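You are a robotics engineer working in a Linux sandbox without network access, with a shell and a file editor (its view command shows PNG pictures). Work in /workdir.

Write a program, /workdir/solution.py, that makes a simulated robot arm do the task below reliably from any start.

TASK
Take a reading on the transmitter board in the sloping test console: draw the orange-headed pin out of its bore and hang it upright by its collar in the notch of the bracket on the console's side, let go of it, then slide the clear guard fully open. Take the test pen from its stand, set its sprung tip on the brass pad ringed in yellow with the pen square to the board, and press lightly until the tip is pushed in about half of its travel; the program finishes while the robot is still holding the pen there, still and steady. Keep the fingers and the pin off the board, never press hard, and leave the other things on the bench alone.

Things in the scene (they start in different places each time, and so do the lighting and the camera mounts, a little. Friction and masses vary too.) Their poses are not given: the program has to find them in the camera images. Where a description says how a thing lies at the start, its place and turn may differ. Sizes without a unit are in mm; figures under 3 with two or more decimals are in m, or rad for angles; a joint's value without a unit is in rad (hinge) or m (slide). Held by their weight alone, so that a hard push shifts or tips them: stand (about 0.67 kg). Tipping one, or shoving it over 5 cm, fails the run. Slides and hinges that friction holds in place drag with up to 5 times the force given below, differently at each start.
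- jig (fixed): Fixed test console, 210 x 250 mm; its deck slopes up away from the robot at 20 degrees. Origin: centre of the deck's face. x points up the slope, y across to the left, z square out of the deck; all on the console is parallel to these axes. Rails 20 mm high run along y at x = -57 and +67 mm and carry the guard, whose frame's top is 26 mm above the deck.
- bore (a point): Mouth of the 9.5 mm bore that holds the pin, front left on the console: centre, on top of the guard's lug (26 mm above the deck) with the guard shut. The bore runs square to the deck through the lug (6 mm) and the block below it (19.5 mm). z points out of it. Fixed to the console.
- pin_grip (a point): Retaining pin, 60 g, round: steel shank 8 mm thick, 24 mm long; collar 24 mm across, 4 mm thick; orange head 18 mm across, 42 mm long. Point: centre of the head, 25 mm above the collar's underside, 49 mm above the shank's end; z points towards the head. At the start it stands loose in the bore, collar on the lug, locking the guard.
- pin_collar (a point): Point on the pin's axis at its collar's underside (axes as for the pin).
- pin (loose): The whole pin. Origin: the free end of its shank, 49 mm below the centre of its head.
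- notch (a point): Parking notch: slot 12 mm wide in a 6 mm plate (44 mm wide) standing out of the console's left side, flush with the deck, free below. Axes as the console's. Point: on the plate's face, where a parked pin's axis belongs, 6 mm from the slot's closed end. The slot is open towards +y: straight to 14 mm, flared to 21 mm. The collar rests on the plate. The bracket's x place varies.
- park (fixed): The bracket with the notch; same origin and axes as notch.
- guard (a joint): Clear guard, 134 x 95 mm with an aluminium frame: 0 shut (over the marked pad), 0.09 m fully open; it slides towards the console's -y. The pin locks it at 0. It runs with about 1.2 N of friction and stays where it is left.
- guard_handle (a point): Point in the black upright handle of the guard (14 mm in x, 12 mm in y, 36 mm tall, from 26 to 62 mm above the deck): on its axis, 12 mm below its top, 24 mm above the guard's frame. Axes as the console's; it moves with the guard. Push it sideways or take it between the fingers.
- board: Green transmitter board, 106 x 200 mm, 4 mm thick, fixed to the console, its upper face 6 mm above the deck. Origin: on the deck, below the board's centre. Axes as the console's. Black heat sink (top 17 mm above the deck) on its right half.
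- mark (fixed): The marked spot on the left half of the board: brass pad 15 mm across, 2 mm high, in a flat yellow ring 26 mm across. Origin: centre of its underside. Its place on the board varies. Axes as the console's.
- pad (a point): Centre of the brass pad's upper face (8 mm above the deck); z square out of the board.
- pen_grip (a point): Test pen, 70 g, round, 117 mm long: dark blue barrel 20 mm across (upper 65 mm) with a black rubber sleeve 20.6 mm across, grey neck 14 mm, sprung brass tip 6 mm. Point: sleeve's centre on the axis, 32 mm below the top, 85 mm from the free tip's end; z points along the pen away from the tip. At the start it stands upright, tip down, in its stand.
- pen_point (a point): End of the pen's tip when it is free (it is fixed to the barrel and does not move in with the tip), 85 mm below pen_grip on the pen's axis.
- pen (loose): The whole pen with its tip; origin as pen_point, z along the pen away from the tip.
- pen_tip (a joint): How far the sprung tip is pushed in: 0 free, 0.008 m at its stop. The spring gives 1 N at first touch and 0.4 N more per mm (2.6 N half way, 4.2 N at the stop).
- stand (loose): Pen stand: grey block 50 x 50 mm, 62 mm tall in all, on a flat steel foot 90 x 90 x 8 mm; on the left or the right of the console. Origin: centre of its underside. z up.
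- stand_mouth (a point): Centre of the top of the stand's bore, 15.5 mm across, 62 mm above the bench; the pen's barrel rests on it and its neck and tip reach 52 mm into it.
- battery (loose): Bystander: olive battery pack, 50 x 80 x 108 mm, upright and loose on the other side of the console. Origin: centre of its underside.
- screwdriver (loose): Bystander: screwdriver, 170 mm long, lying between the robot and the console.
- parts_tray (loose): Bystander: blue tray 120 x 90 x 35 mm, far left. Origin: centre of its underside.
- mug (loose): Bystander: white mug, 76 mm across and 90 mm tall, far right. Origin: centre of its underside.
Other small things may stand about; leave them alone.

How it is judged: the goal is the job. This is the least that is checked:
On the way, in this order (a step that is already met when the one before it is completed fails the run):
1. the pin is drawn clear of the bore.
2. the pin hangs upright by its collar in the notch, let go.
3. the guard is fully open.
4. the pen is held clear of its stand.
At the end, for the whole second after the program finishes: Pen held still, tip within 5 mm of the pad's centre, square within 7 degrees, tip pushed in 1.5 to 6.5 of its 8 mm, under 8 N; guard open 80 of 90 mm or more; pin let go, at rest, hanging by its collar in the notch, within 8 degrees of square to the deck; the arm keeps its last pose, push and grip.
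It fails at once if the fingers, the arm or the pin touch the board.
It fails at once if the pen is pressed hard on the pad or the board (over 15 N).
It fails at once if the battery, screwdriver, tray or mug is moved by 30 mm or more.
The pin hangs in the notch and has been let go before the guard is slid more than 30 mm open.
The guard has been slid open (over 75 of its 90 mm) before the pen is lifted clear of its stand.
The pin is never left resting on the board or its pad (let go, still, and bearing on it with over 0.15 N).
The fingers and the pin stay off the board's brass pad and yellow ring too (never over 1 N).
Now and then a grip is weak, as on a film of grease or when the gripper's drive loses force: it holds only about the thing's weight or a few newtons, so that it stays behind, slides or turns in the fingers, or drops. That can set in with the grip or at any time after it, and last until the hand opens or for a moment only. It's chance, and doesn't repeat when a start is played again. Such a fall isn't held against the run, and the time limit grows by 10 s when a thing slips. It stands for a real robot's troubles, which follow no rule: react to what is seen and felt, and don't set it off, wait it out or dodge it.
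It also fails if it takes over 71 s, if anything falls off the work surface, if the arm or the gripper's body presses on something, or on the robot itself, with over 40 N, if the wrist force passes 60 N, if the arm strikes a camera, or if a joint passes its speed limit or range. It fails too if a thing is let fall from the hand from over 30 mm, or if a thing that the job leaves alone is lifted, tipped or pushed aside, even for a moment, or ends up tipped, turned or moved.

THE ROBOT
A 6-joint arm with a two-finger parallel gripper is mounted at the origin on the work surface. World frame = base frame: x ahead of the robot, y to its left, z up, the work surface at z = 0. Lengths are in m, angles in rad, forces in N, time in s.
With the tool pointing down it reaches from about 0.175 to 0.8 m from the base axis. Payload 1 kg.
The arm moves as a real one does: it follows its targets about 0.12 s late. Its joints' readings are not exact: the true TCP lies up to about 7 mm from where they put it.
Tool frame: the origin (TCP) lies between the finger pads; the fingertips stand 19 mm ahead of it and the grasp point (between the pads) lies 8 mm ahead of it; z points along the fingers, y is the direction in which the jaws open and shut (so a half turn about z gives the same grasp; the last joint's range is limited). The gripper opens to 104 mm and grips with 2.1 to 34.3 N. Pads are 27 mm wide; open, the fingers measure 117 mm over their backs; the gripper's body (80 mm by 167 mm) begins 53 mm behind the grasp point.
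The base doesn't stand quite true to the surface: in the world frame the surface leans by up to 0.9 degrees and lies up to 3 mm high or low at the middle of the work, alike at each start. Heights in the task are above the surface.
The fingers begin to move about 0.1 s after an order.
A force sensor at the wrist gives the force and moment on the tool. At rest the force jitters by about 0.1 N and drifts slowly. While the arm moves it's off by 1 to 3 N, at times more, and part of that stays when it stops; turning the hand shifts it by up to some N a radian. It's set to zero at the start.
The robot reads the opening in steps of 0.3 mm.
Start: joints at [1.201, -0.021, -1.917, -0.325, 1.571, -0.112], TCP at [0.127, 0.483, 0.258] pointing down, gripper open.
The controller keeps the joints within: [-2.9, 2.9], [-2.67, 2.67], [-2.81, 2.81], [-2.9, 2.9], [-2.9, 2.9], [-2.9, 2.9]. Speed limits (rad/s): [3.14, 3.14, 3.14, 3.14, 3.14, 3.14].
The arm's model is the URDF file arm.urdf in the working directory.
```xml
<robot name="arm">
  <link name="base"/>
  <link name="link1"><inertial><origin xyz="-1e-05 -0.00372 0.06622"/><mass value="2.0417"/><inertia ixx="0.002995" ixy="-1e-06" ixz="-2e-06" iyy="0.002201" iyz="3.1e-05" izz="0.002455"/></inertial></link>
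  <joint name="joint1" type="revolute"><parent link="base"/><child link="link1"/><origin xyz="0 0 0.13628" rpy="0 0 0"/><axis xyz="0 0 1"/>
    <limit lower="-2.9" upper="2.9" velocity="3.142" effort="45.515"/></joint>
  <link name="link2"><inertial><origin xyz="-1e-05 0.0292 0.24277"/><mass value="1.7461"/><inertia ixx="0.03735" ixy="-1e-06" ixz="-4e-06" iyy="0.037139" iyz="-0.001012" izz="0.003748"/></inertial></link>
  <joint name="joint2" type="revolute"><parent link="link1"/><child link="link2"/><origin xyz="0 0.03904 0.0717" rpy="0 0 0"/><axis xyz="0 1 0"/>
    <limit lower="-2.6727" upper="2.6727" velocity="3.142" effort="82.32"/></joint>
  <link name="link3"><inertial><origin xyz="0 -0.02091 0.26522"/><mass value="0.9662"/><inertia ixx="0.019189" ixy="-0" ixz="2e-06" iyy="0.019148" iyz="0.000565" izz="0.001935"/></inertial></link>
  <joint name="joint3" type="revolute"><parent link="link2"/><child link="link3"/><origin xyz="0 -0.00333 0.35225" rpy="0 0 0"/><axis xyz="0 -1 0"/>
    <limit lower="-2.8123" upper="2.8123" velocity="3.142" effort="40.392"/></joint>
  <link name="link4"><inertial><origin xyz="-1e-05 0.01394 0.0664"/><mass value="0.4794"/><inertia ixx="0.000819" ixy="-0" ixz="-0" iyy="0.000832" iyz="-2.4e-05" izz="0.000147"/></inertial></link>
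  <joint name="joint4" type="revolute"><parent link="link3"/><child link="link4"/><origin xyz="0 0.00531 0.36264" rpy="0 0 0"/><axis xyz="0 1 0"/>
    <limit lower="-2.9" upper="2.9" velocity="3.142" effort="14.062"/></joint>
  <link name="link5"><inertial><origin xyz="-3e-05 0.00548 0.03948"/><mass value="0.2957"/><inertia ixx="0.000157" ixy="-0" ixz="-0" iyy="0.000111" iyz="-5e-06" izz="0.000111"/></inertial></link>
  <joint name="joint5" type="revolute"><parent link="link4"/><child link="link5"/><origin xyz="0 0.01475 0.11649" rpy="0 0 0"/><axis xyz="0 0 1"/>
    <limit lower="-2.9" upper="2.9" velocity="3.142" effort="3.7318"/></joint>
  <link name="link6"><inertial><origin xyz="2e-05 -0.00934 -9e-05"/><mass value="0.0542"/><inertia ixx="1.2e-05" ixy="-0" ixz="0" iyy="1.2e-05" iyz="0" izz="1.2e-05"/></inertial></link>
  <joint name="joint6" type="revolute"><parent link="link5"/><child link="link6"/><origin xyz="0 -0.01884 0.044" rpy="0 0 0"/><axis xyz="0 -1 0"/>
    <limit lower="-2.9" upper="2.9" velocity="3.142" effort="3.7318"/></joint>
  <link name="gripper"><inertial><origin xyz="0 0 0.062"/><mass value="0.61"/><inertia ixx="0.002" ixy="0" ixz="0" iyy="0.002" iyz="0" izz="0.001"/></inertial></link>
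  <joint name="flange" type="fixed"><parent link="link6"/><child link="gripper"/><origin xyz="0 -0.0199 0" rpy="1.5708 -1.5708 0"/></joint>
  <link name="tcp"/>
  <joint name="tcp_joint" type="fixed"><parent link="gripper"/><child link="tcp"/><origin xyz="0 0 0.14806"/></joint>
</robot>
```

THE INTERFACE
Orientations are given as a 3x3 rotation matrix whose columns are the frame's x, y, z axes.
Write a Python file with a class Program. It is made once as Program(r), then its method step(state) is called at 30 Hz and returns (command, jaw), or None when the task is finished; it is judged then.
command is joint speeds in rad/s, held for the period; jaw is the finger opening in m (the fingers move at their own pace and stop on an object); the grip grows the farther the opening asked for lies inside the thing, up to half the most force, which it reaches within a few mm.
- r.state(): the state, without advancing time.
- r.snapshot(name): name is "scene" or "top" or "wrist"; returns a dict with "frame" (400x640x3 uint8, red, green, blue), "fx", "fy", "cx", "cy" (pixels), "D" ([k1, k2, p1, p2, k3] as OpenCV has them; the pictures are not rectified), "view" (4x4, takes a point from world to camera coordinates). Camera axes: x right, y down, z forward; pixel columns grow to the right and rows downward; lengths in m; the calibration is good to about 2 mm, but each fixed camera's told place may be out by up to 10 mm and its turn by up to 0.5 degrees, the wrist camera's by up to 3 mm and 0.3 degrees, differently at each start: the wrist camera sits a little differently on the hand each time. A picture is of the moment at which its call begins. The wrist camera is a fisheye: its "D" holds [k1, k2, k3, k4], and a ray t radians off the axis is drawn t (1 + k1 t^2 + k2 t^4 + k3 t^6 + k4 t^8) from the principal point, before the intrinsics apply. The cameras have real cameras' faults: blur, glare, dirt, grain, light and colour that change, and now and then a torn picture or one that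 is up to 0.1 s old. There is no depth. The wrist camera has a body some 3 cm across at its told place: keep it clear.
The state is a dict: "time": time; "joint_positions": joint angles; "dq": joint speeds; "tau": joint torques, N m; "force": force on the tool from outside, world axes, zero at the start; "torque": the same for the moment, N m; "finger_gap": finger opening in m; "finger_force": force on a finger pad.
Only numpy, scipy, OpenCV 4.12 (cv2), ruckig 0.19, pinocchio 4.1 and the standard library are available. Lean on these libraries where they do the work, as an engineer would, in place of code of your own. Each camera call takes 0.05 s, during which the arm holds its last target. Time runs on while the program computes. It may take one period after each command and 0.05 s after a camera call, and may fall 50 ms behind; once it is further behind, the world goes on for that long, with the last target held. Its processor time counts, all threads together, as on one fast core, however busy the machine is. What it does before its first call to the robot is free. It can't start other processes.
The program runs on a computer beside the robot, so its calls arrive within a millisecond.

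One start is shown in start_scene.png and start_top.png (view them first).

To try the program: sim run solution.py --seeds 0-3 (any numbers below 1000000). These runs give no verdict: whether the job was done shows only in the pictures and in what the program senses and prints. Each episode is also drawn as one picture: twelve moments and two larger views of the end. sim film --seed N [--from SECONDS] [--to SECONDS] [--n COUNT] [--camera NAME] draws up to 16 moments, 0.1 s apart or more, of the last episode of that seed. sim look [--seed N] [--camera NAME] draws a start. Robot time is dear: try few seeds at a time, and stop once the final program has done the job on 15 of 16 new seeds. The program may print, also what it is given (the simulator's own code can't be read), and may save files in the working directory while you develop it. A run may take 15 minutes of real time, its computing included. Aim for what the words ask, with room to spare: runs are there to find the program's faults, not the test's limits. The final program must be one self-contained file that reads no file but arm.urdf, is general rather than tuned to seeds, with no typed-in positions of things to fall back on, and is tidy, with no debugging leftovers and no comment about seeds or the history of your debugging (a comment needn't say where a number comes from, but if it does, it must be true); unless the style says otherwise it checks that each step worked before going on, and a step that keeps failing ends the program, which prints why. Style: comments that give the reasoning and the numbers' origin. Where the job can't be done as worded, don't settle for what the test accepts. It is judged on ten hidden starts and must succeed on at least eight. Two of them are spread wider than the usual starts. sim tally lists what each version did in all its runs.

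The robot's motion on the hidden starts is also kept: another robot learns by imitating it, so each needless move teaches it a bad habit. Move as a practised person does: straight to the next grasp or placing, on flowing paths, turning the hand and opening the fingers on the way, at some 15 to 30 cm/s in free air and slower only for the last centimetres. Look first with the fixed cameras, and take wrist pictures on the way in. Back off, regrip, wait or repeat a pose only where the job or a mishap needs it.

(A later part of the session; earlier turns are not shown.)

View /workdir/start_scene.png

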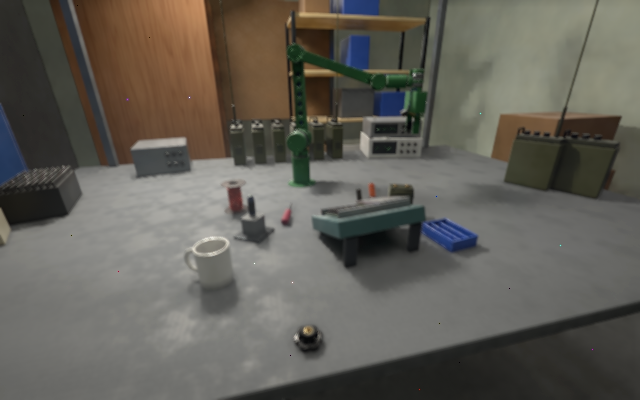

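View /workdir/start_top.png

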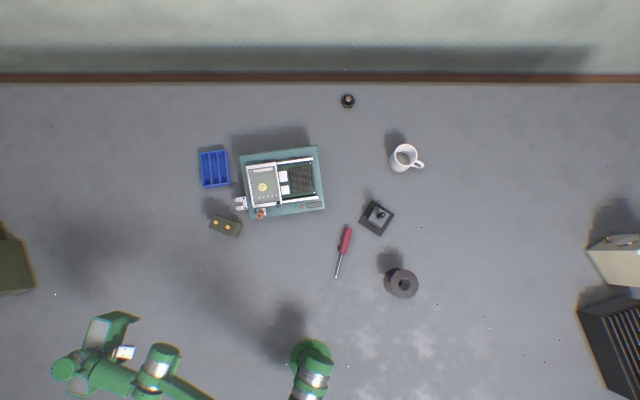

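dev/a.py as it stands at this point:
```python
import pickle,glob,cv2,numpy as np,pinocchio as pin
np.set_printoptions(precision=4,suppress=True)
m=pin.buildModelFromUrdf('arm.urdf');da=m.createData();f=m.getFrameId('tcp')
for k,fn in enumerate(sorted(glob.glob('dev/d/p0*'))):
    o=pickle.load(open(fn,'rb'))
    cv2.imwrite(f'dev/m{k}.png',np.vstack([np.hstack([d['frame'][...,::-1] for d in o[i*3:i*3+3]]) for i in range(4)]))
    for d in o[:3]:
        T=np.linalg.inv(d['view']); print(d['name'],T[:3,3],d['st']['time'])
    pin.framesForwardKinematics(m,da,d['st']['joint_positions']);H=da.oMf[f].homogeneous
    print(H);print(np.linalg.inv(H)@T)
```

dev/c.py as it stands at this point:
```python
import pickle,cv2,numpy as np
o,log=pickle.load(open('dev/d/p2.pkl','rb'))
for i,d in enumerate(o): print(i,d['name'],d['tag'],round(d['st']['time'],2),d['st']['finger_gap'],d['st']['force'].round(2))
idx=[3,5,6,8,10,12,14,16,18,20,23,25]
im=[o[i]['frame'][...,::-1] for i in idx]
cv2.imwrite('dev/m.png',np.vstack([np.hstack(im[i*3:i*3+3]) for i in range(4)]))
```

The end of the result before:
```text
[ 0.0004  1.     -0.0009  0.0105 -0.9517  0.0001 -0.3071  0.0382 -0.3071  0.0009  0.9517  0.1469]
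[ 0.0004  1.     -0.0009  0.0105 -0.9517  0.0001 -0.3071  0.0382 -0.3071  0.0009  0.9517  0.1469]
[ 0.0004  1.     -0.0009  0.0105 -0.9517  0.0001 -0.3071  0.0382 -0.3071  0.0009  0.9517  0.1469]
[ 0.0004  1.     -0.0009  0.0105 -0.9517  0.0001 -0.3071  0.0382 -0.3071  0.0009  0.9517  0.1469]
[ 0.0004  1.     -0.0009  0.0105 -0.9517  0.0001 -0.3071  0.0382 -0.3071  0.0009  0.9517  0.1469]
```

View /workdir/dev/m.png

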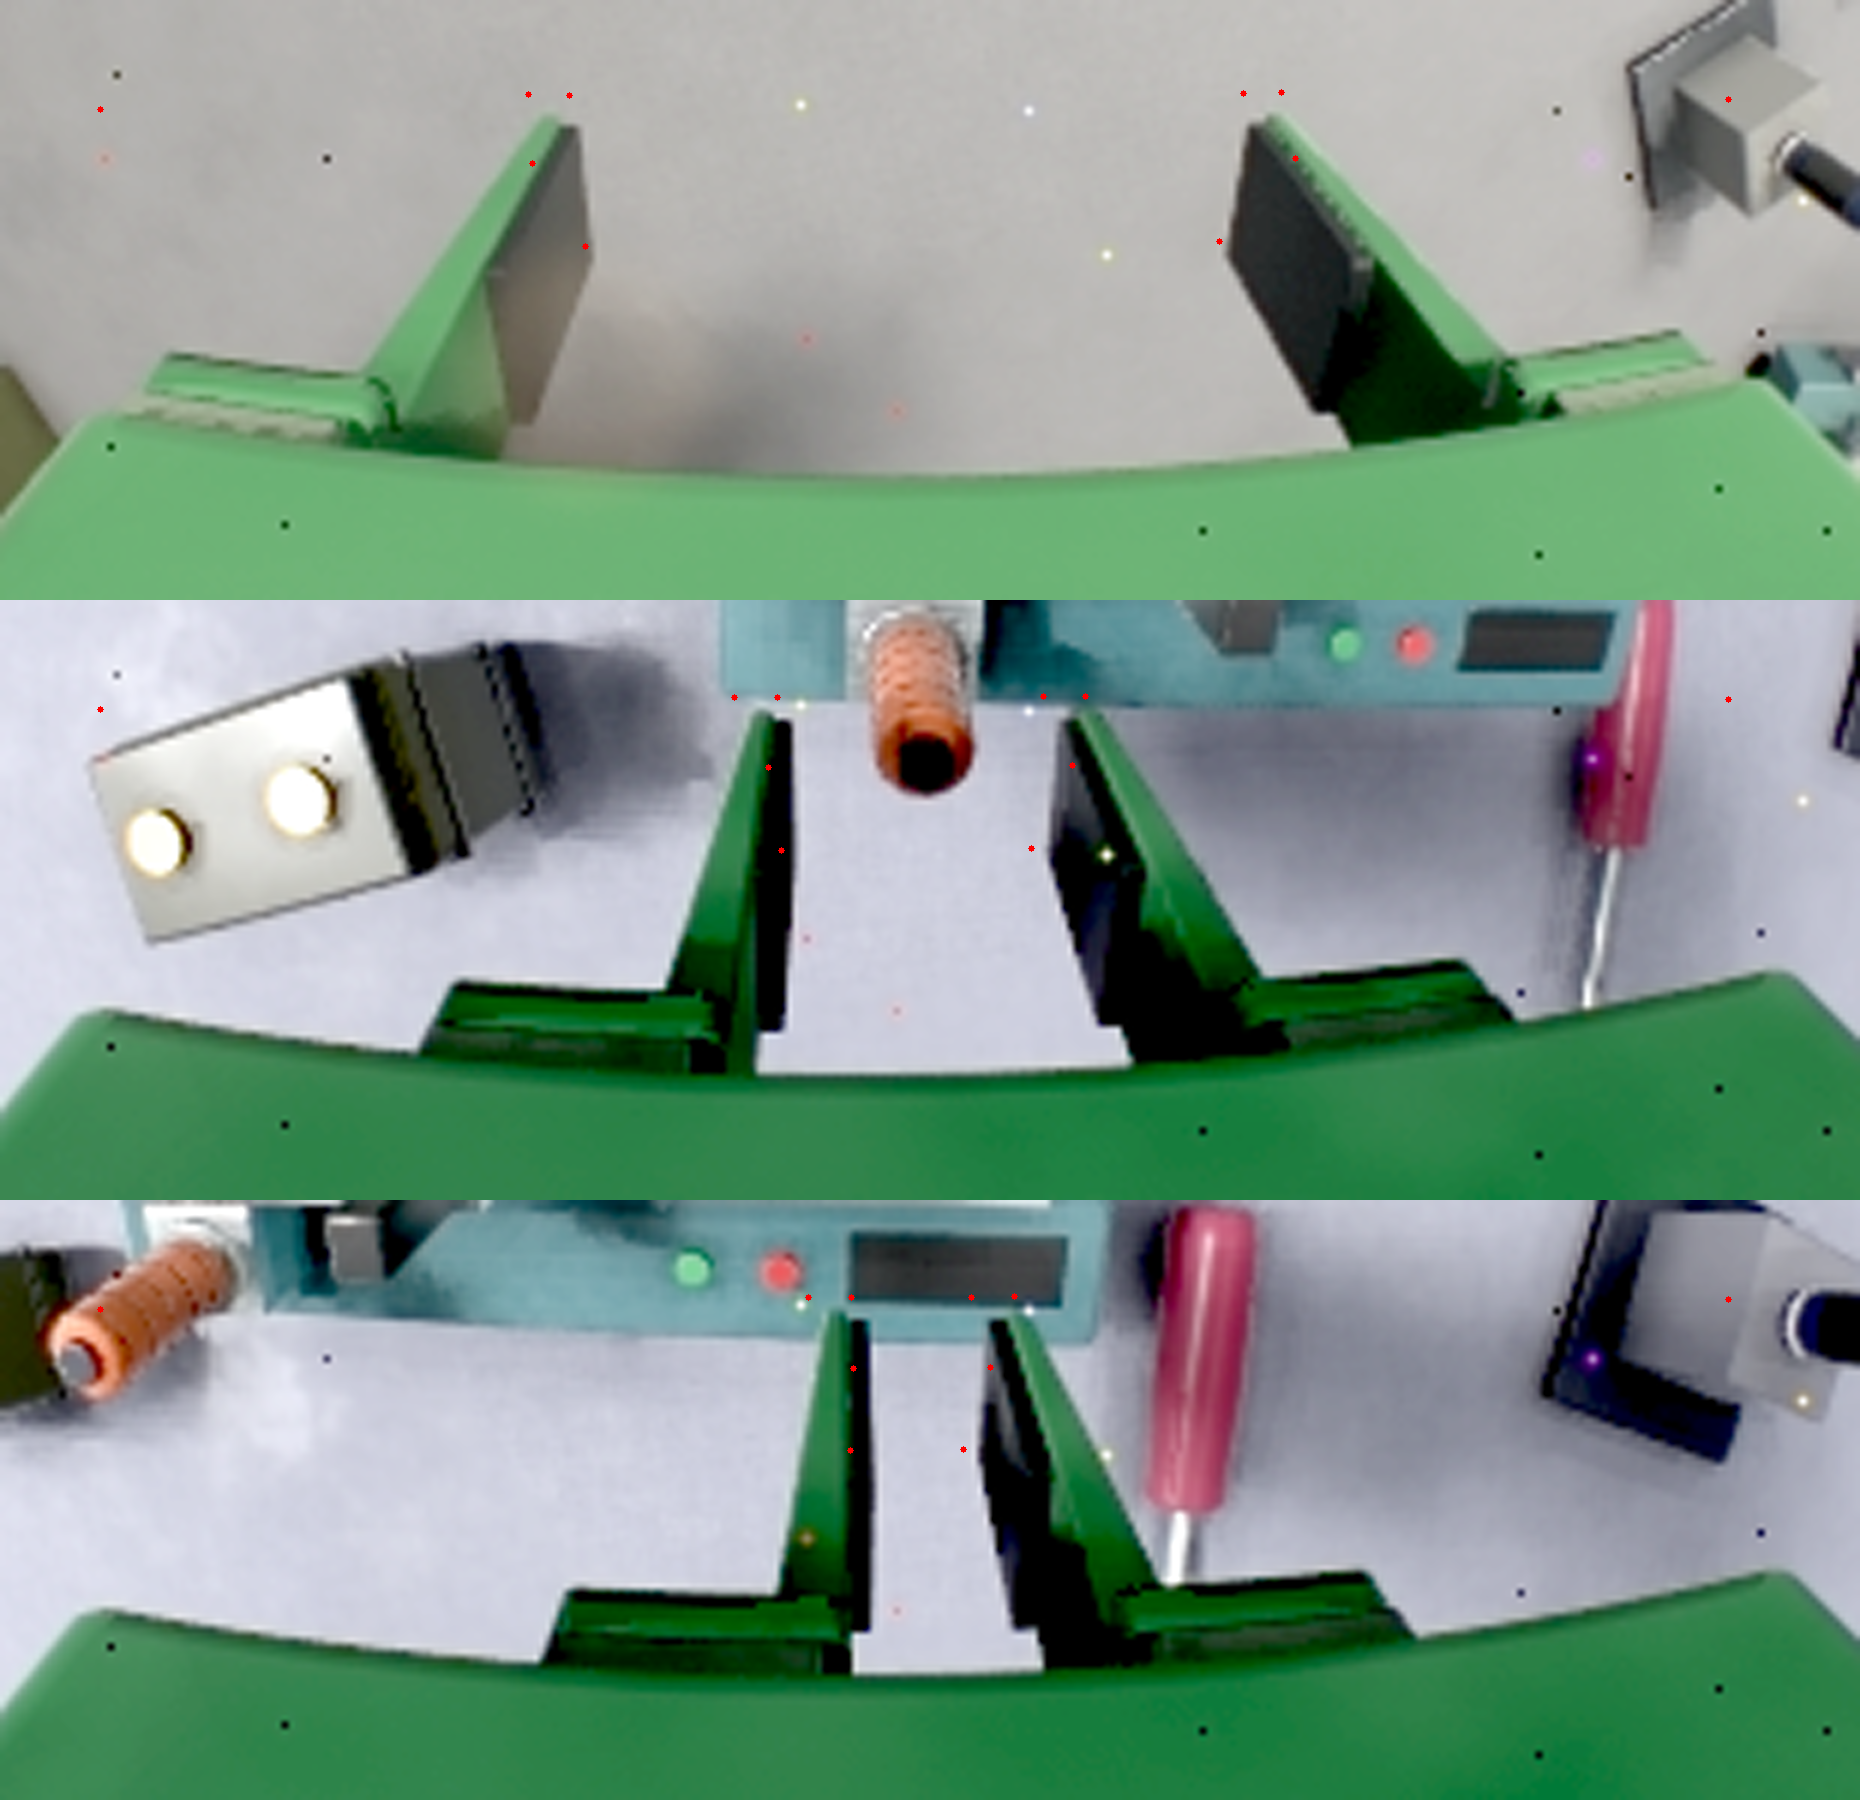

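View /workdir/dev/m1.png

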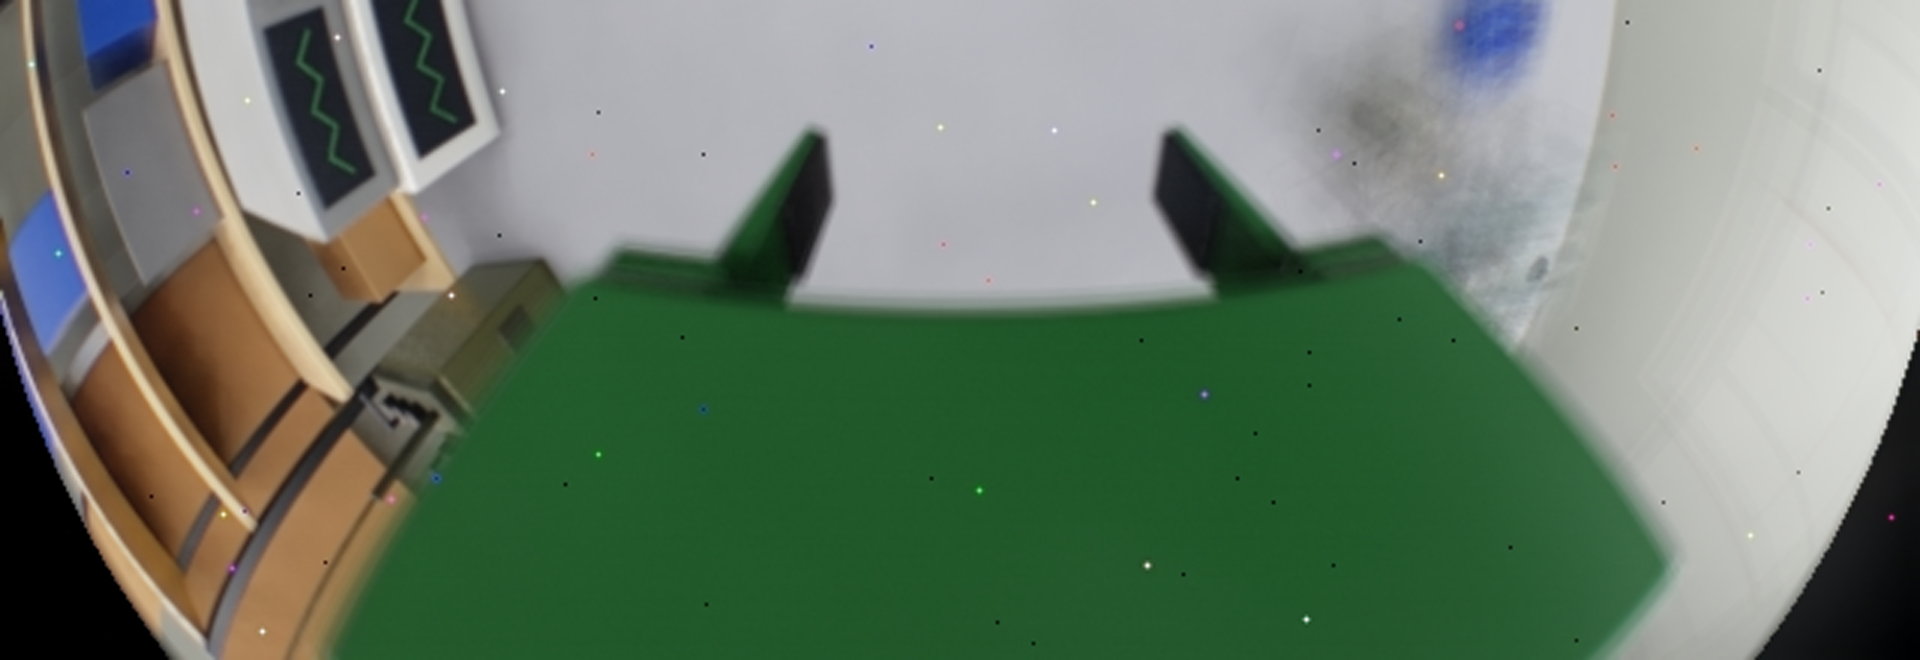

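```bash
cd /workdir; cat > dev/p_vision.py <<'E'
# ---------------------------------------------------------------------------
# Frames
# ---------------------------------------------------------------------------
MM = 1e-3
X, Y, Z = np.eye(3)


def mm(*values):
    return np.array(values, float) * MM


def frame(origin=(0, 0, 0), rotation=np.eye(3)):
    pose = np.eye(4)
    pose[:3, :3], pose[:3, 3] = rotation, origin
    return pose


def turn(rotvec):
    return pin.exp3(np.asarray(rotvec, float))


def nudge(step):
    """Pose made of a shift (first three numbers) and a rotation vector."""
    return frame(step[:3], turn(step[3:]))


def apply(pose, points):
    return points @ pose[:3, :3].T + pose[:3, 3]


def unit(vectors):
    return vectors / (norm(vectors, axis=-1, keepdims=True) + 1e-12)


# ---------------------------------------------------------------------------
# Edge models. Exposure and colour change from start to start, but outlines do
# not, so everything is found by matching a 3D outline to image gradients.
# An outline is an array with one row per sample: point (3), tangent (3),
# outward direction (3), colour channel, and the sign of inside minus outside
# in that channel (0: either).
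# ---------------------------------------------------------------------------
CHANNELS = np.float32([[1 / 3, 1 / 3, 1 / 3], [-1, .5, .5], [.5, .5, -1]])
BRIGHT, DARK, EITHER = (0, 1), (0, -1), (0, 0)
TEAL, ORANGE, YELLOW = (1, 1), (1, -1), (2, 1)
SPACING = 4 * MM


def samples(points, tangents, outward, look):
    rows = np.empty((len(points), 11))
    rows[:, :3], rows[:, 3:6], rows[:, 6:9], rows[:, 9:] = points, tangents, outward, look
    return rows


def line(a, b, outward, look, spacing=SPACING):
    count = max(2, round(norm(b - a) / spacing))
    along = (np.arange(count)[:, None] + 0.8) / (count + 0.6)  # corners blur: keep off them
    return samples(a + along * (b - a), unit(b - a), outward, look)


def polyline(corners, look, spacing=SPACING):
    """Edges of a level face, corners given anticlockwise seen from +z."""
    return np.vstack([line(a, b, np.cross(b - a, Z), look, spacing)
                      for a, b in zip(corners, corners[1:])])


def top_face(box, look):
    (x0, y0, _), (x1, y1, z) = box
    corners = [(x0, y0, z), (x1, y0, z), (x1, y1, z), (x0, y1, z), (x0, y0, z)]
    return polyline(np.array(corners), look)


def box_outline(box, eye, look):
    """The edges of a box that part a face seen from `eye` from a hidden one."""
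    seen = np.array([eye < box[0], eye > box[1]])
    edges = []
    for axis, (i, j) in enumerate([(1, 2), (2, 0), (0, 1)]):
        for side_i, side_j in [(0, 0), (0, 1), (1, 0), (1, 1)]:
            if seen[side_i, i] != seen[side_j, j]:
                ends = box.copy()
                ends[:, i], ends[:, j] = box[side_i, i], box[side_j, j]
                outward = np.zeros(3)
                hidden, side = (j, side_j) if seen[side_i, i] else (i, side_i)
                outward[:] = unit(ends.mean(0) - box.mean(0))
                edges.append(line(*ends, outward, look))
    return np.vstack(edges)


def circle(centre, radius, look, angles=np.arange(24) * np.pi / 12):
    outward = np.c_[np.cos(angles), np.sin(angles), 0 * angles]
    return samples(centre + radius * outward, np.cross(Z, outward), outward, look)


def cylinder_outline(foot, height, radius, eye, look, ends=(True, True)):
    """Flanks of an upright cylinder, and the rims that bound it as seen from above."""
    towards = eye - foot
    bearing = np.arctan2(towards[1], towards[0])
    half = np.arccos(min(radius / norm(towards[:2]), 0.9))
    parts = []
    for angle in (bearing - half, bearing + half):
        outward = np.array([np.cos(angle), np.sin(angle), 0])
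        start = foot + radius * outward
        parts.append(line(start, start + height * Z, outward, look, SPACING * 0.75))
    arc = bearing + np.linspace(-1.1, 1.1, 7)
    if ends[0]:
        parts.append(circle(foot, radius, look, arc))
    if ends[1]:
        parts.append(circle(foot + height * Z, radius, look, arc + np.pi))
    return np.vstack(parts)


def blocked(points, eye, boxes):
    """Which points have one of the boxes between them and the eye."""
    rays = (eye - points)[:, None] + 1e-9
    starts = points[:, None] + 1.5 * MM * unit(rays)  # an edge is not hidden by its own box
    boxes = np.asarray(boxes)
    low, high = (boxes[:, 0] - starts) / rays, (boxes[:, 1] - starts) / rays
    enter = np.maximum(np.minimum(low, high).max(2), 0)
    return (enter < np.minimum(np.maximum(low, high).min(2), 1)).any(1)


def shifted(outline, offset):
    return outline + np.r_[offset, np.zeros(8)]


def box(x, y, z):
    return np.array([x, y, z], float).T * MM


def post(foot, height, radius):
    """Box round an upright cylinder."""
    return foot + np.array([[-radius, -radius, 0], [radius, radius, height]])


# The console, in its own frame. Sizes are the task's where it gives them; the
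# rest were measured in wrist pictures rectified on the 210 x 250 mm deck.
SLOPE = turn(np.radians(-20) * Y)
DECK_HEIGHT = 91 * MM
DECK = box((-105, 105), (-125, 125), (-40, 0))
RAILS = [box((x - 4, x + 4), (-105, 105), (0, 20)) for x in (-57, 67)]
GUARD = box((-62, 72), (10, 105), (20, 26))
GUARD_WINDOW = box((-52, 62), (16, 99), (20, 26))
HANDLE = box((-64, -50), (13, 25), (26, 62))
LUG = box((-94, -66), (66, 94), (0, 26))
HEAT_SINK = box((-36, 44), (-91, -24), (6, 17))
CANS = [box((-37, -9), (-16, 2), (6, 15)), box((4, 38), (-16, 2), (6, 15))]
LABEL = box((-94, -78), (-113, -65), (0, 0.5))
BORE = mm(-80, 80, 26)
NOTCH_Y = 145 * MM
PAD_HEIGHT = 8 * MM
GUARD_TRAVEL = 90 * MM


def console_outline(eye, opening=0.0, pin_in_bore=True):
    """Visible edges of the console; with the guard's `opening` unknown (None), only
    those that the guard can never cover."""
    parts = [box_outline(DECK, eye, TEAL), top_face(LABEL, DARK)]
    solids = [DECK, LUG, *RAILS]
    if pin_in_bore:
        parts.append(cylinder_outline(BORE + 4 * MM * Z, 42 * MM, 9 * MM, eye, ORANGE))
        solids.append(post(BORE, 46 * MM, 6 * MM))
    if opening is None:
        solids.append(np.array([GUARD[0] - GUARD_TRAVEL * Y, GUARD[1]]))
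    else:
        parts += [top_face(b, BRIGHT) for b in RAILS + CANS]
        parts += [top_face(HEAT_SINK, DARK), shifted(guard_outline(eye + opening * Y), -opening * Y)]
        solids += [GUARD - opening * Y, HANDLE - opening * Y]
    outline = np.vstack(parts)
    return outline[~blocked(outline[:, :3], eye, solids)]


def guard_outline(eye):
    return np.vstack([top_face(GUARD, BRIGHT), top_face(GUARD_WINDOW, DARK),
                      box_outline(HANDLE, eye, DARK)])


def bracket_outline(look):
    """The forked plate, about the notch point."""
    half = [(22, -18), (22, 14), (14, 21), (6, 14), (6, -6)]
    corners = [(x, y, 0) for x, y in half] + [(-x, y, 0) for x, y in half[::-1]]
    return polyline(np.array(corners) * MM, look, SPACING / 2)


def ring_outline(look):
    """The yellow ring, about the centre of the pad's face 2 mm above it."""
    return circle(-2 * MM * Z, 13 * MM, look)


# The stand with the pen in it, about the centre of its underside.
STAND_FOOT = box((-45, 45), (-45, 45), (0, 8))
STAND_BLOCK = box((-25, 25), (-25, 25), (8, 62))
STAND_MOUTH = mm(0, 0, 62)


def stand_outline(eye, with_pen=True):
    parts = [box_outline(STAND_FOOT, eye, EITHER), box_outline(STAND_BLOCK, eye, EITHER)]
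    solids = [STAND_BLOCK]
    if with_pen:
        barrel = cylinder_outline(STAND_MOUTH, 65 * MM, 10 * MM, eye, DARK, (False, True))
        parts.append(barrel)
        solids.append(post(STAND_MOUTH, 65 * MM, 7 * MM))
    outline = np.vstack(parts)
    return outline[~blocked(outline[:, :3], eye, solids)]


class Picture:
    """A camera picture, as gradients of three colour channels, with its calibration."""

    def __init__(self, shot):
        self.view = shot["view"]
        self.focal = np.array([shot["fx"], shot["fy"]])
        self.centre = np.array([shot["cx"], shot["cy"]])
        self.lens = np.asarray(shot["D"], float)
        self.rgb = shot["frame"]
        # The grey bench fills most of the upper middle of every view: balance white on it.
        grey = np.median(self.rgb[60:260:5, 120:520:5].reshape(-1, 3), axis=0) + 5
        balance = CHANNELS * np.float32(grey.mean() / grey)
        self.channels = cv2.transform(np.float32(self.rgb), balance)
        self.cache = {}

    def eye(self, pose):
        return inv(self.view @ pose)[:3, 3]

    def project(self, points):
        """Pixels of points in camera coordinates (cv2's routines are slower: they
        also work out Jacobians)."""
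        x, y, z = np.moveaxis(points, -1, 0)
        if len(self.lens) == 4:
            radius = np.hypot(x, y) + 1e-9
            angle = np.arctan2(radius, z)
            scale = angle * np.polyval(np.r_[self.lens[::-1], 1], angle ** 2) / radius
            u, v = x * scale, y * scale
        else:
            k1, k2, p1, p2, k3 = self.lens
            x, y = x / z, y / z
            r2 = x * x + y * y
            scale = 1 + r2 * (k1 + r2 * (k2 + r2 * k3))
            u = x * scale + 2 * p1 * x * y + p2 * (r2 + 2 * x * x)
            v = y * scale + 2 * p2 * x * y + p1 * (r2 + 2 * y * y)
        return np.stack([u, v], -1) * self.focal + self.centre

    def hidden(self, points):
        """Which world points this picture cannot show."""
        pixels = self.project(apply(self.view, points))
        return ((pixels < 5) | (pixels > (634, 394))).any(-1)

    def gradient(self, channel, blur):
        """Gradient of a channel over its strength round about: a clear edge gives
        about 1 at any exposure."""
        if (channel, blur) not in self.cache:
            smooth = cv2.GaussianBlur(cv2.extractChannel(self.channels, channel), (0, 0), blur)
            gx, gy = (cv2.Sobel(smooth, -1, *d, scale=1 / 8) for d in ((1, 0), (0, 1)))
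            energy = gx * gx + gy * gy
            noise = 6 * np.median(energy[60:260:5, 120:520:5]) + 0.1 / blur ** 2
            width = 2 * round(2 + 2 * blur) + 1
            local = cv2.blur(cv2.blur(energy, (width, width)), (width, width))
            scale = 1 / cv2.sqrt(3 * cv2.max(local, 0) + np.float32(noise))
            self.cache[channel, blur] = cv2.merge([gx * scale, gy * scale])
        return self.cache[channel, blur]

    def place(self, outline, pose):
        """Pixels of an outline and unit image normals that point into the thing."""
        to_camera = self.view @ pose
        points = outline[:, :3]
        pixels = self.project(apply(to_camera, points))
        along = self.project(apply(to_camera, points + MM * outline[:, 3:6])) - pixels
        out = self.project(apply(to_camera, points + MM * unit(outline[:, 6:9]))) - pixels
        normals = unit(along)[:, ::-1] * (1, -1)
        return pixels, normals * np.where((normals * out).sum(1) > 0, -1, 1)[:, None]

    def response(self, outline, pixels, normals, blur):
        """Edge evidence at pixels[sample, trial], positive where it has the right sense."""
        result = np.zeros(pixels.shape[:2], np.float32)
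        for channel in np.unique(outline[:, 9]):
            rows = outline[:, 9] == channel
            found = cv2.remap(self.gradient(int(channel), blur), np.float32(pixels[rows]), None,
                              cv2.INTER_LINEAR)
            result[rows] = np.einsum("stk,sk->st", found, np.float32(normals[rows]))
        sense = outline[:, 10:]
        return np.minimum(np.where(sense == 0, abs(result), result * sense), 1.3)

    def visible(self, outline, pose):
        return outline[~self.hidden(apply(pose, outline[:, :3]))]

    def scan(self, outline, pose, shifts, blur=0.8):
        """Mean edge evidence for the outline moved by each of `shifts` (world axes)."""
        normals = self.place(outline, pose)[1]
        points = apply(self.view @ pose, outline[:, :3])[:, None] + shifts @ self.view[:3, :3].T
        return self.response(outline, self.project(points), normals, blur).mean(0)

    def fit(self, outline, pose, spread, reaches=(4, 2.5, 1.5)):
        """Pull an outline on to the nearest edges by robust Gauss-Newton steps.

        `spread` is the prior covariance of a step (see nudge) in the thing's own frame.
        Returns the step, its information matrix, and the share of the outline that
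        lies on edges afterwards."""
        outline = self.visible(outline, pose)
        step = np.zeros(6)
        if len(outline) < 12:
            return step, np.zeros((6, 6)), 0.0
        rows = np.arange(len(outline))
        for reach in reaches:
            now = pose @ nudge(step)
            pixels, normals = self.place(outline, now)
            offsets = np.arange(-reach - 0.5, reach + 0.6, 0.5)
            trials = pixels[:, None] + offsets[:, None] * normals[:, None]
            profile = self.response(outline, trials, normals, 0.8 if reach < 5 else 1.5)
            best = 1 + (profile * (1 - 0.4 * (offsets / reach) ** 2))[:, 1:-1].argmax(1)
            best = np.clip(best + (profile[rows, best + 1] > profile[rows, best])
                           - (profile[rows, best - 1] > profile[rows, best]), 1, len(offsets) - 2)
            left, peak, right = (profile[rows, best + k] for k in (-1, 0, 1))
            vertex = (right - left) / (2 * np.maximum(2 * peak - left - right, 1e-3))
            found = offsets[best] + 0.5 * np.clip(vertex, -1, 1)
            trust = np.clip(peak - 0.25, 0, 0.6) / 0.6 * (abs(vertex) < 1.5)
            moved = [self.project(apply(self.view @ now @ nudge(1e-4 * e), outline[:, :3]))
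                     for e in np.eye(6)]
            jacobian = np.einsum("psk,sk->sp", np.array(moved) - pixels, normals) / 1e-4
            found += jacobian @ step
            for _ in range(4):
                miss = found - jacobian @ step
                weight = trust / (1 + (miss / (0.4 * reach)) ** 2) ** 2 / EDGE_ERROR ** 2
                information = jacobian.T @ (weight[:, None] * jacobian)
                step = spread @ solve(np.eye(6) + information @ spread, jacobian.T @ (weight * found))
        return step, information, float(np.mean(trust * (abs(miss) < 1)))


# In pixels. One edge sample is good to about 0.3, but neighbours share their errors.
EDGE_ERROR = 1.2


def covariance(shift_mm, turn_deg):
    return np.diag(np.r_[np.multiply(shift_mm, np.ones(3)) * MM,
                         np.radians(turn_deg) * np.ones(3)] ** 2)
E
cat > dev/hdr.py <<'E'
import cv2
import numpy as np
import pinocchio as pin
from numpy.linalg import inv, norm, solve
E
cat > dev/v.py <<'E'
exec(open('dev/hdr.py').read()+open('dev/p_vision.py').read())
import pickle,time
from scipy.spatial.transform import Rotation as Ro
np.set_printoptions(precision=4,suppress=True,linewidth=170)
_m=pin.buildModelFromUrdf('arm.urdf');_d=_m.createData();_f=_m.getFrameId('tcp')
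def fk(q): pin.framesForwardKinematics(_m,_d,q);return _d.oMf[_f].homogeneous.copy()
def draw(p,items,sc=4,size=(240,160),g=.7):
    uv=np.vstack([p.place(o,T)[0] for o,T in items]);c=(uv.max(0)+uv.min(0))/2
    x0,y0=np.clip(c-np.array(size)/2,0,np.array([640,400])-size).astype(int)
    im=cv2.resize((255*(p.rgb[y0:y0+size[1],x0:x0+size[0],::-1]/255)**g).astype('u1'),None,fx=sc,fy=sc,interpolation=cv2.INTER_CUBIC)
    for u in uv: cv2.circle(im,tuple(np.round((u-[x0,y0]+.5)*sc-.5).astype(int)),1,(255,0,255),-1)
    return im
def grid(ims,n,fn='dev/m.png'):
    ims=ims+[ims[0]*0]*(-len(ims)%n);cv2.imwrite(fn,np.vstack([np.hstack(ims[i:i+n]) for i in range(0,len(ims),n)]))
def ps(T): return (T[:3,3]*1e3).round(1),Ro.from_matrix(T[:3,:3]).as_euler('ZYX',degrees=True).round(2)
class WP(Picture):
    def __init__(s,d):
        super().__init__(d);s.tool=fk(d['st']['joint_positions']);s.gap=d['st']['finger_gap']
    def hidden(s,P):
        g=s.gap*500;b=[box((-16,16),(g-2,g+11),(-45,21)),box((-16,16),(-g-11,-g+2),(-45,21)),box((-60,20),(-86,86),(-110,-58)),box((-20,16),(g,g+35),(-60,-42)),box((-20,16),(-g-35,-g),(-60,-42))]
        return super().hidden(P)|blocked(apply(inv(s.tool),P),s.eye(s.tool),b)
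E
cat > dev/f.py <<'E'
exec(open('dev/v.py').read())
ims=[]
for fn,T0 in [('p2',frame([.523,.05,.091],turn(Z*np.radians(-7.7))@SLOPE)),('p1',frame([.572,.072,.091],turn(Z*np.radians(-13.5))@SLOPE))]:
  o,log=pickle.load(open(f'dev/d/{fn}.pkl','rb'))
  for i in [0,1,4,5,6,8,9,10,12,14,16,18,20]:
    t=time.time();p=(WP if i>1 else Picture)(o[i]);T=T0
    for r in [(8,6,4),(3,2,1.5)]:
        s,I,q=p.fit(console_outline(p.eye(T)),T,covariance(10,[1,1,2]),r);T=T@nudge(s)
    print(i,*ps(T),round(q,2),np.sqrt(np.diag(inv(I)))*1e3,(apply(T,BORE)*1e3).round(1),round(time.time()-t,3))
    if i in([0,1,8,12,16,18] if fn=='p2' else [8,16]): ims.append(draw(p,[(p.visible(console_outline(p.eye(T)),T),T)],4,(240,170)))
grid(ims,2)
E
python dev/f.py
```

View /workdir/dev/m.png

```text
0 [532.   59.   90.8] [ -8.5  -19.2    0.97] 0.7 [ 0.572   0.4356  2.8489 15.6057 10.4917  4.2698] [460.2 150.2  90.3] 0.102
1 [506.8  57.9  74.4] [ -8.33 -21.62  -1.24] 0.32 [4.4898 0.9926 0.5631 6.4331 7.2419 8.6383] [436.  149.7  67.5] 0.088
4 [525.4  49.6  93.6] [ -7.93 -20.81   0.36] 0.64 [0.2471 0.6784 0.7865 4.2928 5.511  2.516 ] [453.  140.2  89.9] 0.09
5 [524.1  49.1  92.7] [ -7.81 -21.3   -0.14] 0.66 [0.1452 0.3783 0.5508 3.9328 5.0218 2.0982] [451.9 139.9  87.7] 0.091
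6 [522.8  50.5  93.5] [ -7.61 -21.13  -0.21] 0.8 [0.1342 0.1831 0.424  3.692  5.2251 1.7985] [450.2 141.   88.7] 0.09
8 [522.5  50.4  93.1] [ -7.57 -21.06  -0.22] 0.75 [0.1179 0.1447 0.2854 2.6945 3.9704 1.5514] [449.9 140.9  88.3] 0.092
9 [522.5  50.4  93.1] [ -7.57 -21.07  -0.24] 0.75 [0.118  0.1419 0.2832 2.6633 3.9366 1.5427] [449.9 140.9  88.3] 0.093
10 [522.1  50.3  93.3] [ -7.62 -20.77  -0.25] 0.71 [0.1155 0.1395 0.2573 2.7717 4.1761 1.4792] [449.6 140.9  88.9] 0.09
12 [521.8  49.7  92.9] [ -7.79 -20.93  -0.19] 0.61 [0.1265 0.1796 0.2591 3.8696 3.8811 1.6112] [449.5 140.4  88.4] 0.09
14 [522.1  49.7  92.7] [ -7.63 -21.59  -0.06] 0.7 [0.1489 0.1905 0.3247 3.5956 4.6246 1.8936] [449.6 140.2  87.4] 0.159
16 [522.7  50.   92.5] [ -7.61 -21.05  -0.56] 0.69 [0.1262 0.222  0.2881 2.6476 3.8156 1.7527] [450.4 140.6  87.3] 0.092
18 [521.1  53.4  92.6] [ -7.66 -20.57   0.48] 0.65 [0.1332 0.1718 0.323  3.9565 4.4982 1.7999] [448.2 143.7  89.5] 0.122
20 [521.6  50.1  93.1] [ -7.83 -20.69  -0.21] 0.81 [0.1722 0.1637 0.4513 3.5918 4.3621 1.7336] [449.3 140.9  88.9] 0.135
0 [575.9  78.3  83.9] [-17.12 -17.99   1.4 ] 0.6 [ 0.5083  0.5013  3.2096 13.3114 10.9773  4.0328] [518.3 179.1  85.8] 0.096
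1 [575.8  73.5  91.1] [-15.99 -25.33  -0.96] 0.28 [10.471   1.1416  0.3585  4.5709  6.0155 16.4446] [518.3 173.7  79.2] 0.102
4 [573.8  75.1  86.1] [-16.27 -20.53   0.45] 0.53 [0.344  0.7027 1.0022 5.9273 5.7228 3.0087] [515.2 175.3  83. ] 0.089
5 [570.5  79.8  90.5] [-15.71 -20.     0.18] 0.34 [0.2916 0.6743 1.424  7.6274 8.5216 4.0181] [511.1 179.6  87.8] 0.086
6 [569.9  80.1  93.7] [-16.02 -21.12   1.44] 0.37 [0.2356 0.4549 0.9495 6.4115 6.9281 3.4016] [510.4 179.8  91. ] 0.088
8 [568.9  80.1  92.5] [-15.81 -21.16   0.86] 0.42 [0.1978 0.361  0.5527 4.2695 6.0198 2.5933] [509.4 179.7  89. ] 0.089
9 [568.9  80.1  92.6] [-15.83 -21.14   0.91] 0.42 [0.201  0.3501 0.5569 4.2642 6.0106 2.5582] [509.3 179.7  89.2] 0.087
10 [568.5  80.1  96.1] [-16.46 -20.97   2.02] 0.38 [0.1799 0.2068 0.4831 4.3636 5.563  2.2638] [509.3 180.   94.3] 0.089
12 [569.2  78.2  88.4] [-16.04 -22.51  -1.  ] 0.27 [ 0.2427  0.2325  0.9354 11.9115  7.7666  2.9907] [511.4 178.5  80.5] 0.088
14 [569.2  78.6  92.7] [-16.56 -20.19   1.2 ] 0.41 [0.1904 0.2739 0.7607 6.2017 5.9876 2.5018] [510.7 178.8  91.1] 0.086
16 [569.2  77.8  89.3] [-15.78 -21.1   -0.37] 0.36 [0.2097 0.339  0.5938 4.8126 5.6825 2.6924] [510.4 177.8  84.3] 0.084
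18 [570.1  82.6  96.9] [-16.23 -20.41   3.68] 0.44 [0.1825 0.2249 0.6293 6.6256 6.1699 2.4302] [509.6 181.6  98.1] 0.087
20 [567.4  78.6  90.7] [-15.94 -19.53  -0.29] 0.43 [0.3236 0.3213 0.9282 5.8949 7.48   2.9192] [508.7 178.7  88. ] 0.088
```

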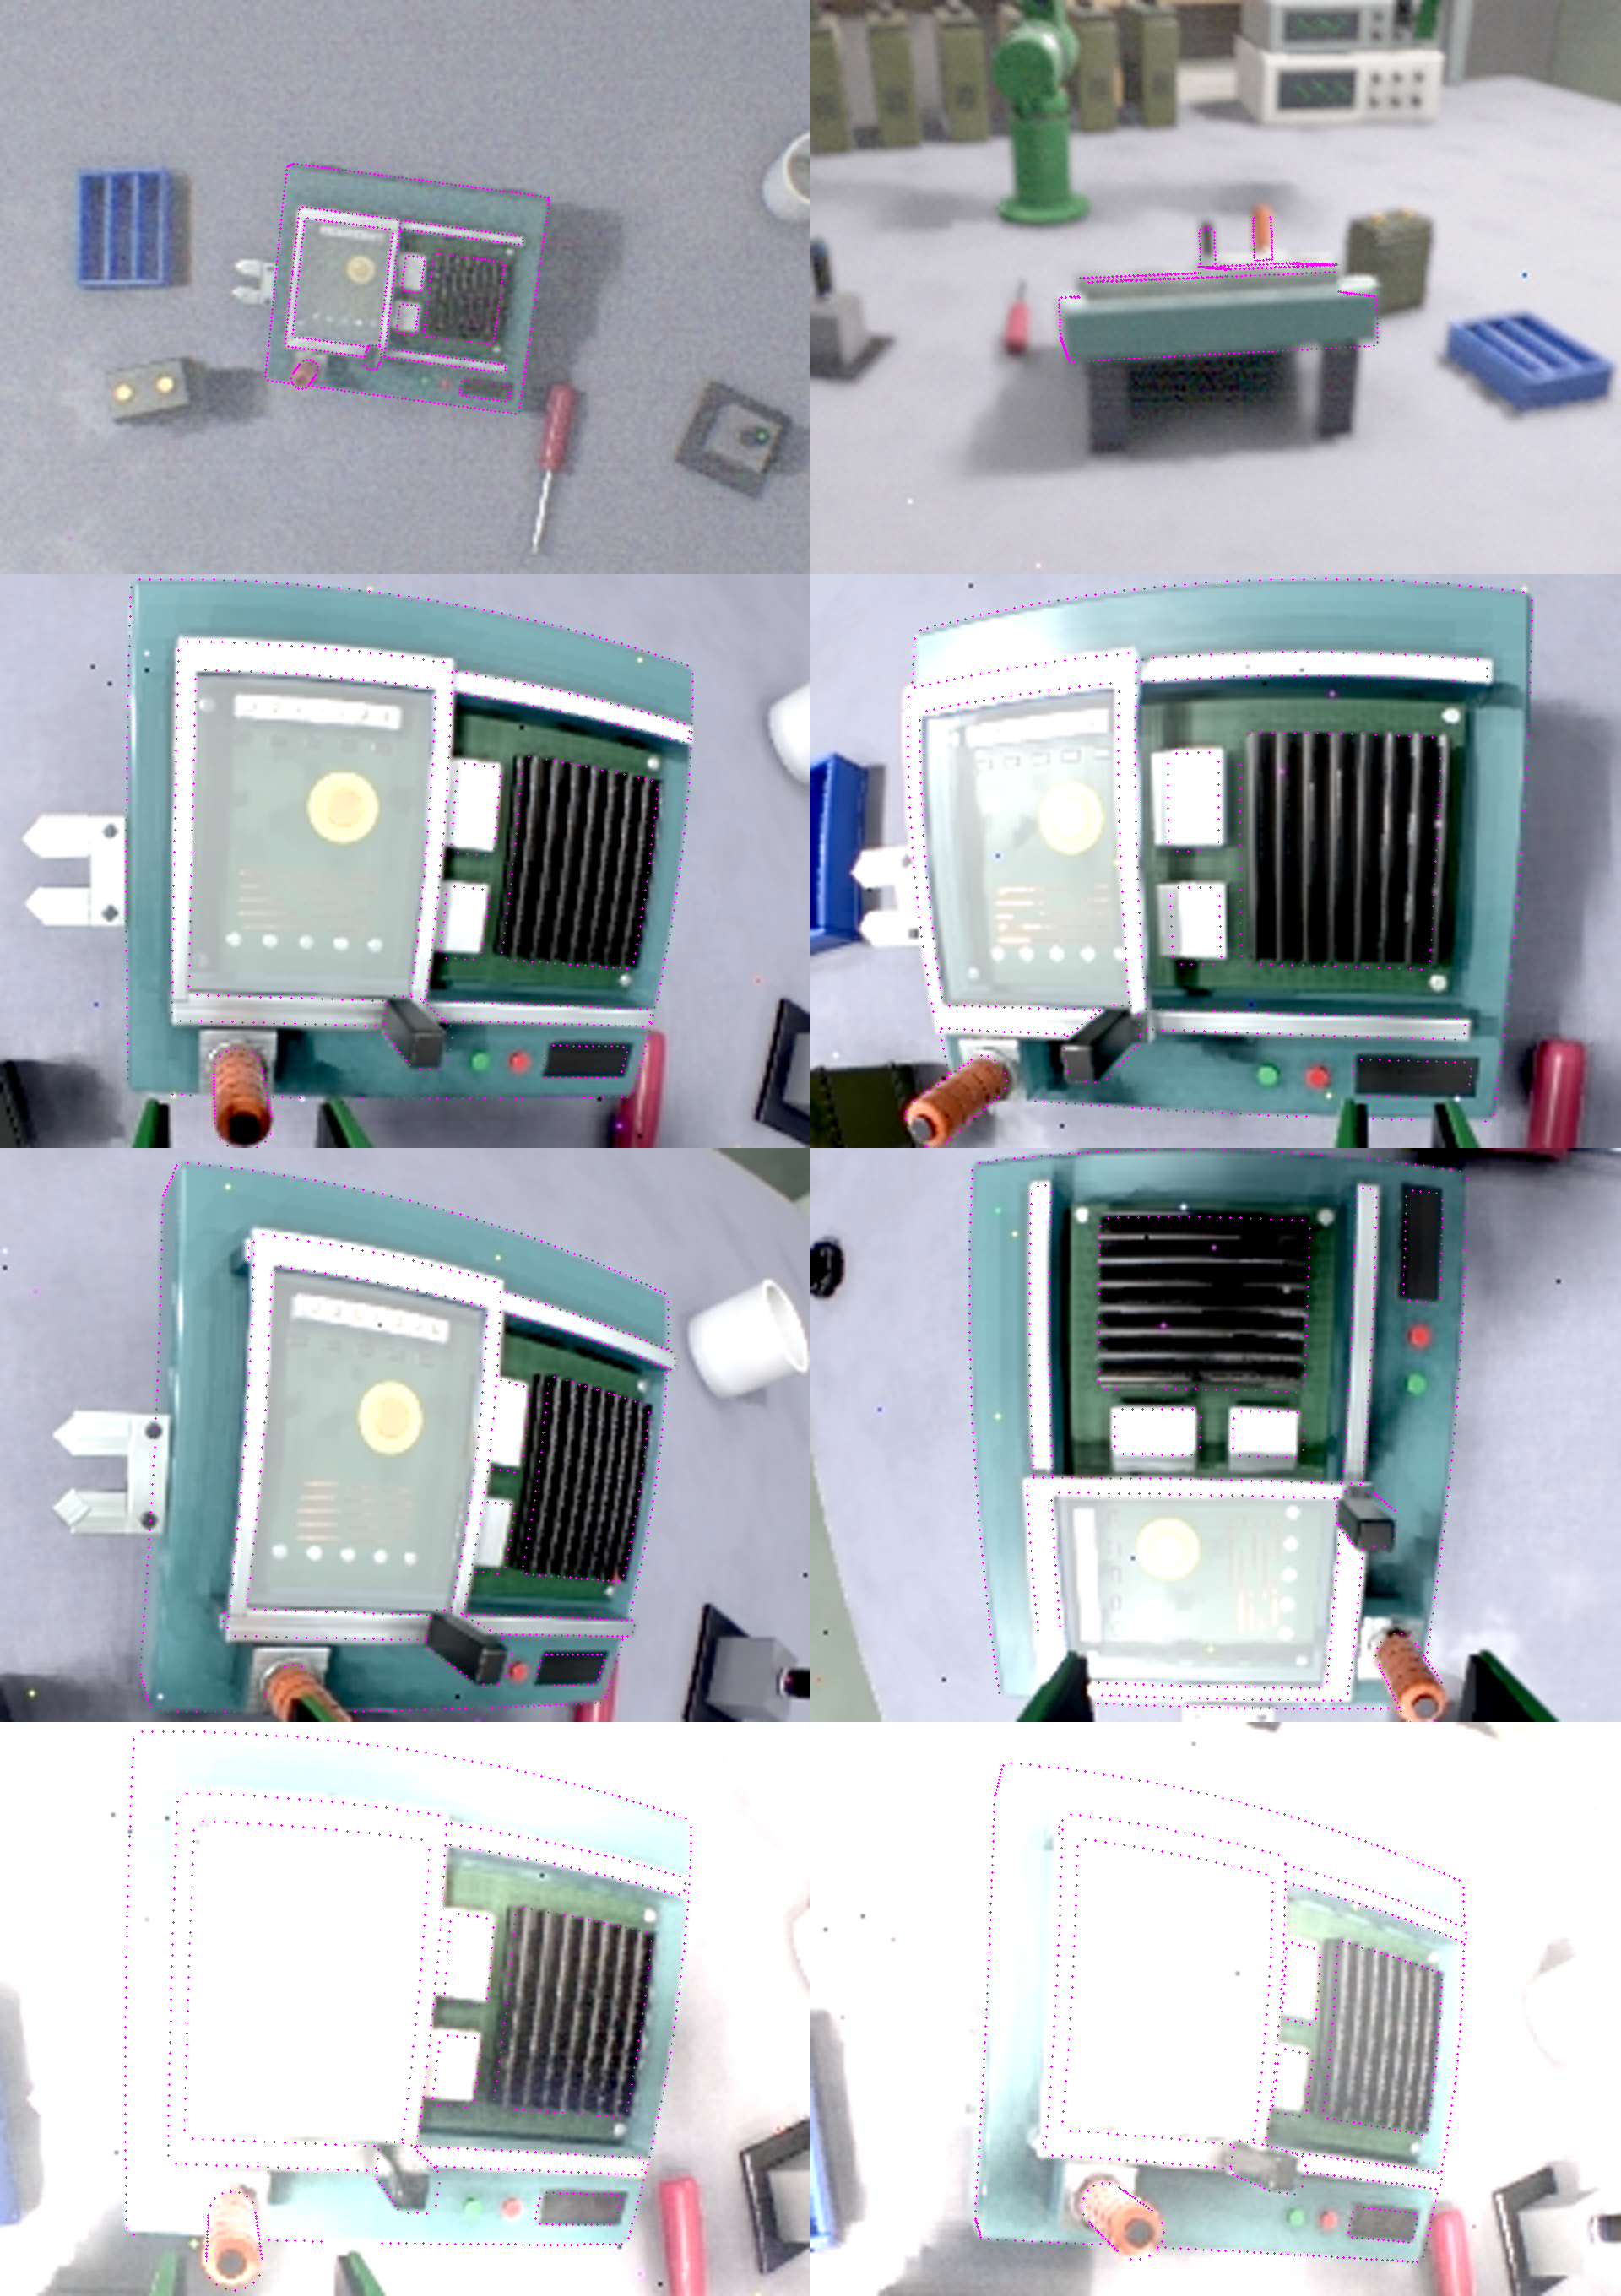

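```bash
cd /workdir; cat > dev/g.py <<'E'
exec(open('dev/v.py').read())
import cProfile,pstats
cv2.setNumThreads(1)
o,log=pickle.load(open(f'dev/d/p2.pkl','rb'));T=frame([.523,.05,.091],turn(Z*np.radians(-7.7))@SLOPE)
def f():
    for k in range(20):
        p=WP(o[8]);p.fit(console_outline(p.eye(T)),T,covariance(10,[1,1,2]))
cProfile.run('f()','/tmp/pr');pstats.Stats('/tmp/pr').sort_stats('cumtime').print_stats(22)
E
python dev/g.py | cut -c1-150
```

```text
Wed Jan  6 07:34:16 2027    /tmp/pr

         150744 function calls in 0.961 seconds

   Ordered by: cumulative time
   List reduced from 176 to 22 due to restriction <22>

   ncalls  tottime  percall  cumtime  percall filename:lineno(function)
        1    0.000    0.000    0.961    0.961 {built-in method builtins.exec}
        1    0.001    0.001    0.961    0.961 <string>:1(<module>)
        1    0.007    0.007    0.960    0.960 /workdir/dev/g.py:5(f)
       20    0.034    0.002    0.806    0.040 <string>:294(fit)
       60    0.016    0.000    0.642    0.011 <string>:274(response)
      120    0.057    0.000    0.609    0.005 <string>:250(gradient)
       40    0.390    0.010    0.390    0.010 {max}
       20    0.001    0.000    0.122    0.006 <string>:157(console_outline)
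      160    0.001    0.000    0.069    0.000 <string>:70(top_face)
      560    0.027    0.000    0.068    0.000 <string>:227(project)
      160    0.003    0.000    0.067    0.000 <string>:64(polyline)
       80    0.052    0.001    0.052    0.001 {blur}
       40    0.043    0.001    0.043    0.001 {merge}
       60    0.005    0.000    0.039    0.001 <string>:264(place)
       40    0.013    0.000    0.036    0.001 <string>:115(blocked)
      880    0.011    0.000    0.035    0.000 <string>:58(line)
     1980    0.029    0.000    0.029    0.000 {method 'reduce' of 'numpy.ufunc' objects}
       20    0.000    0.000    0.027    0.001 <string>:175(guard_outline)
       40    0.024    0.001    0.024    0.001 {GaussianBlur}
       20    0.000    0.000    0.023    0.001 <string>:17(__init__)
```

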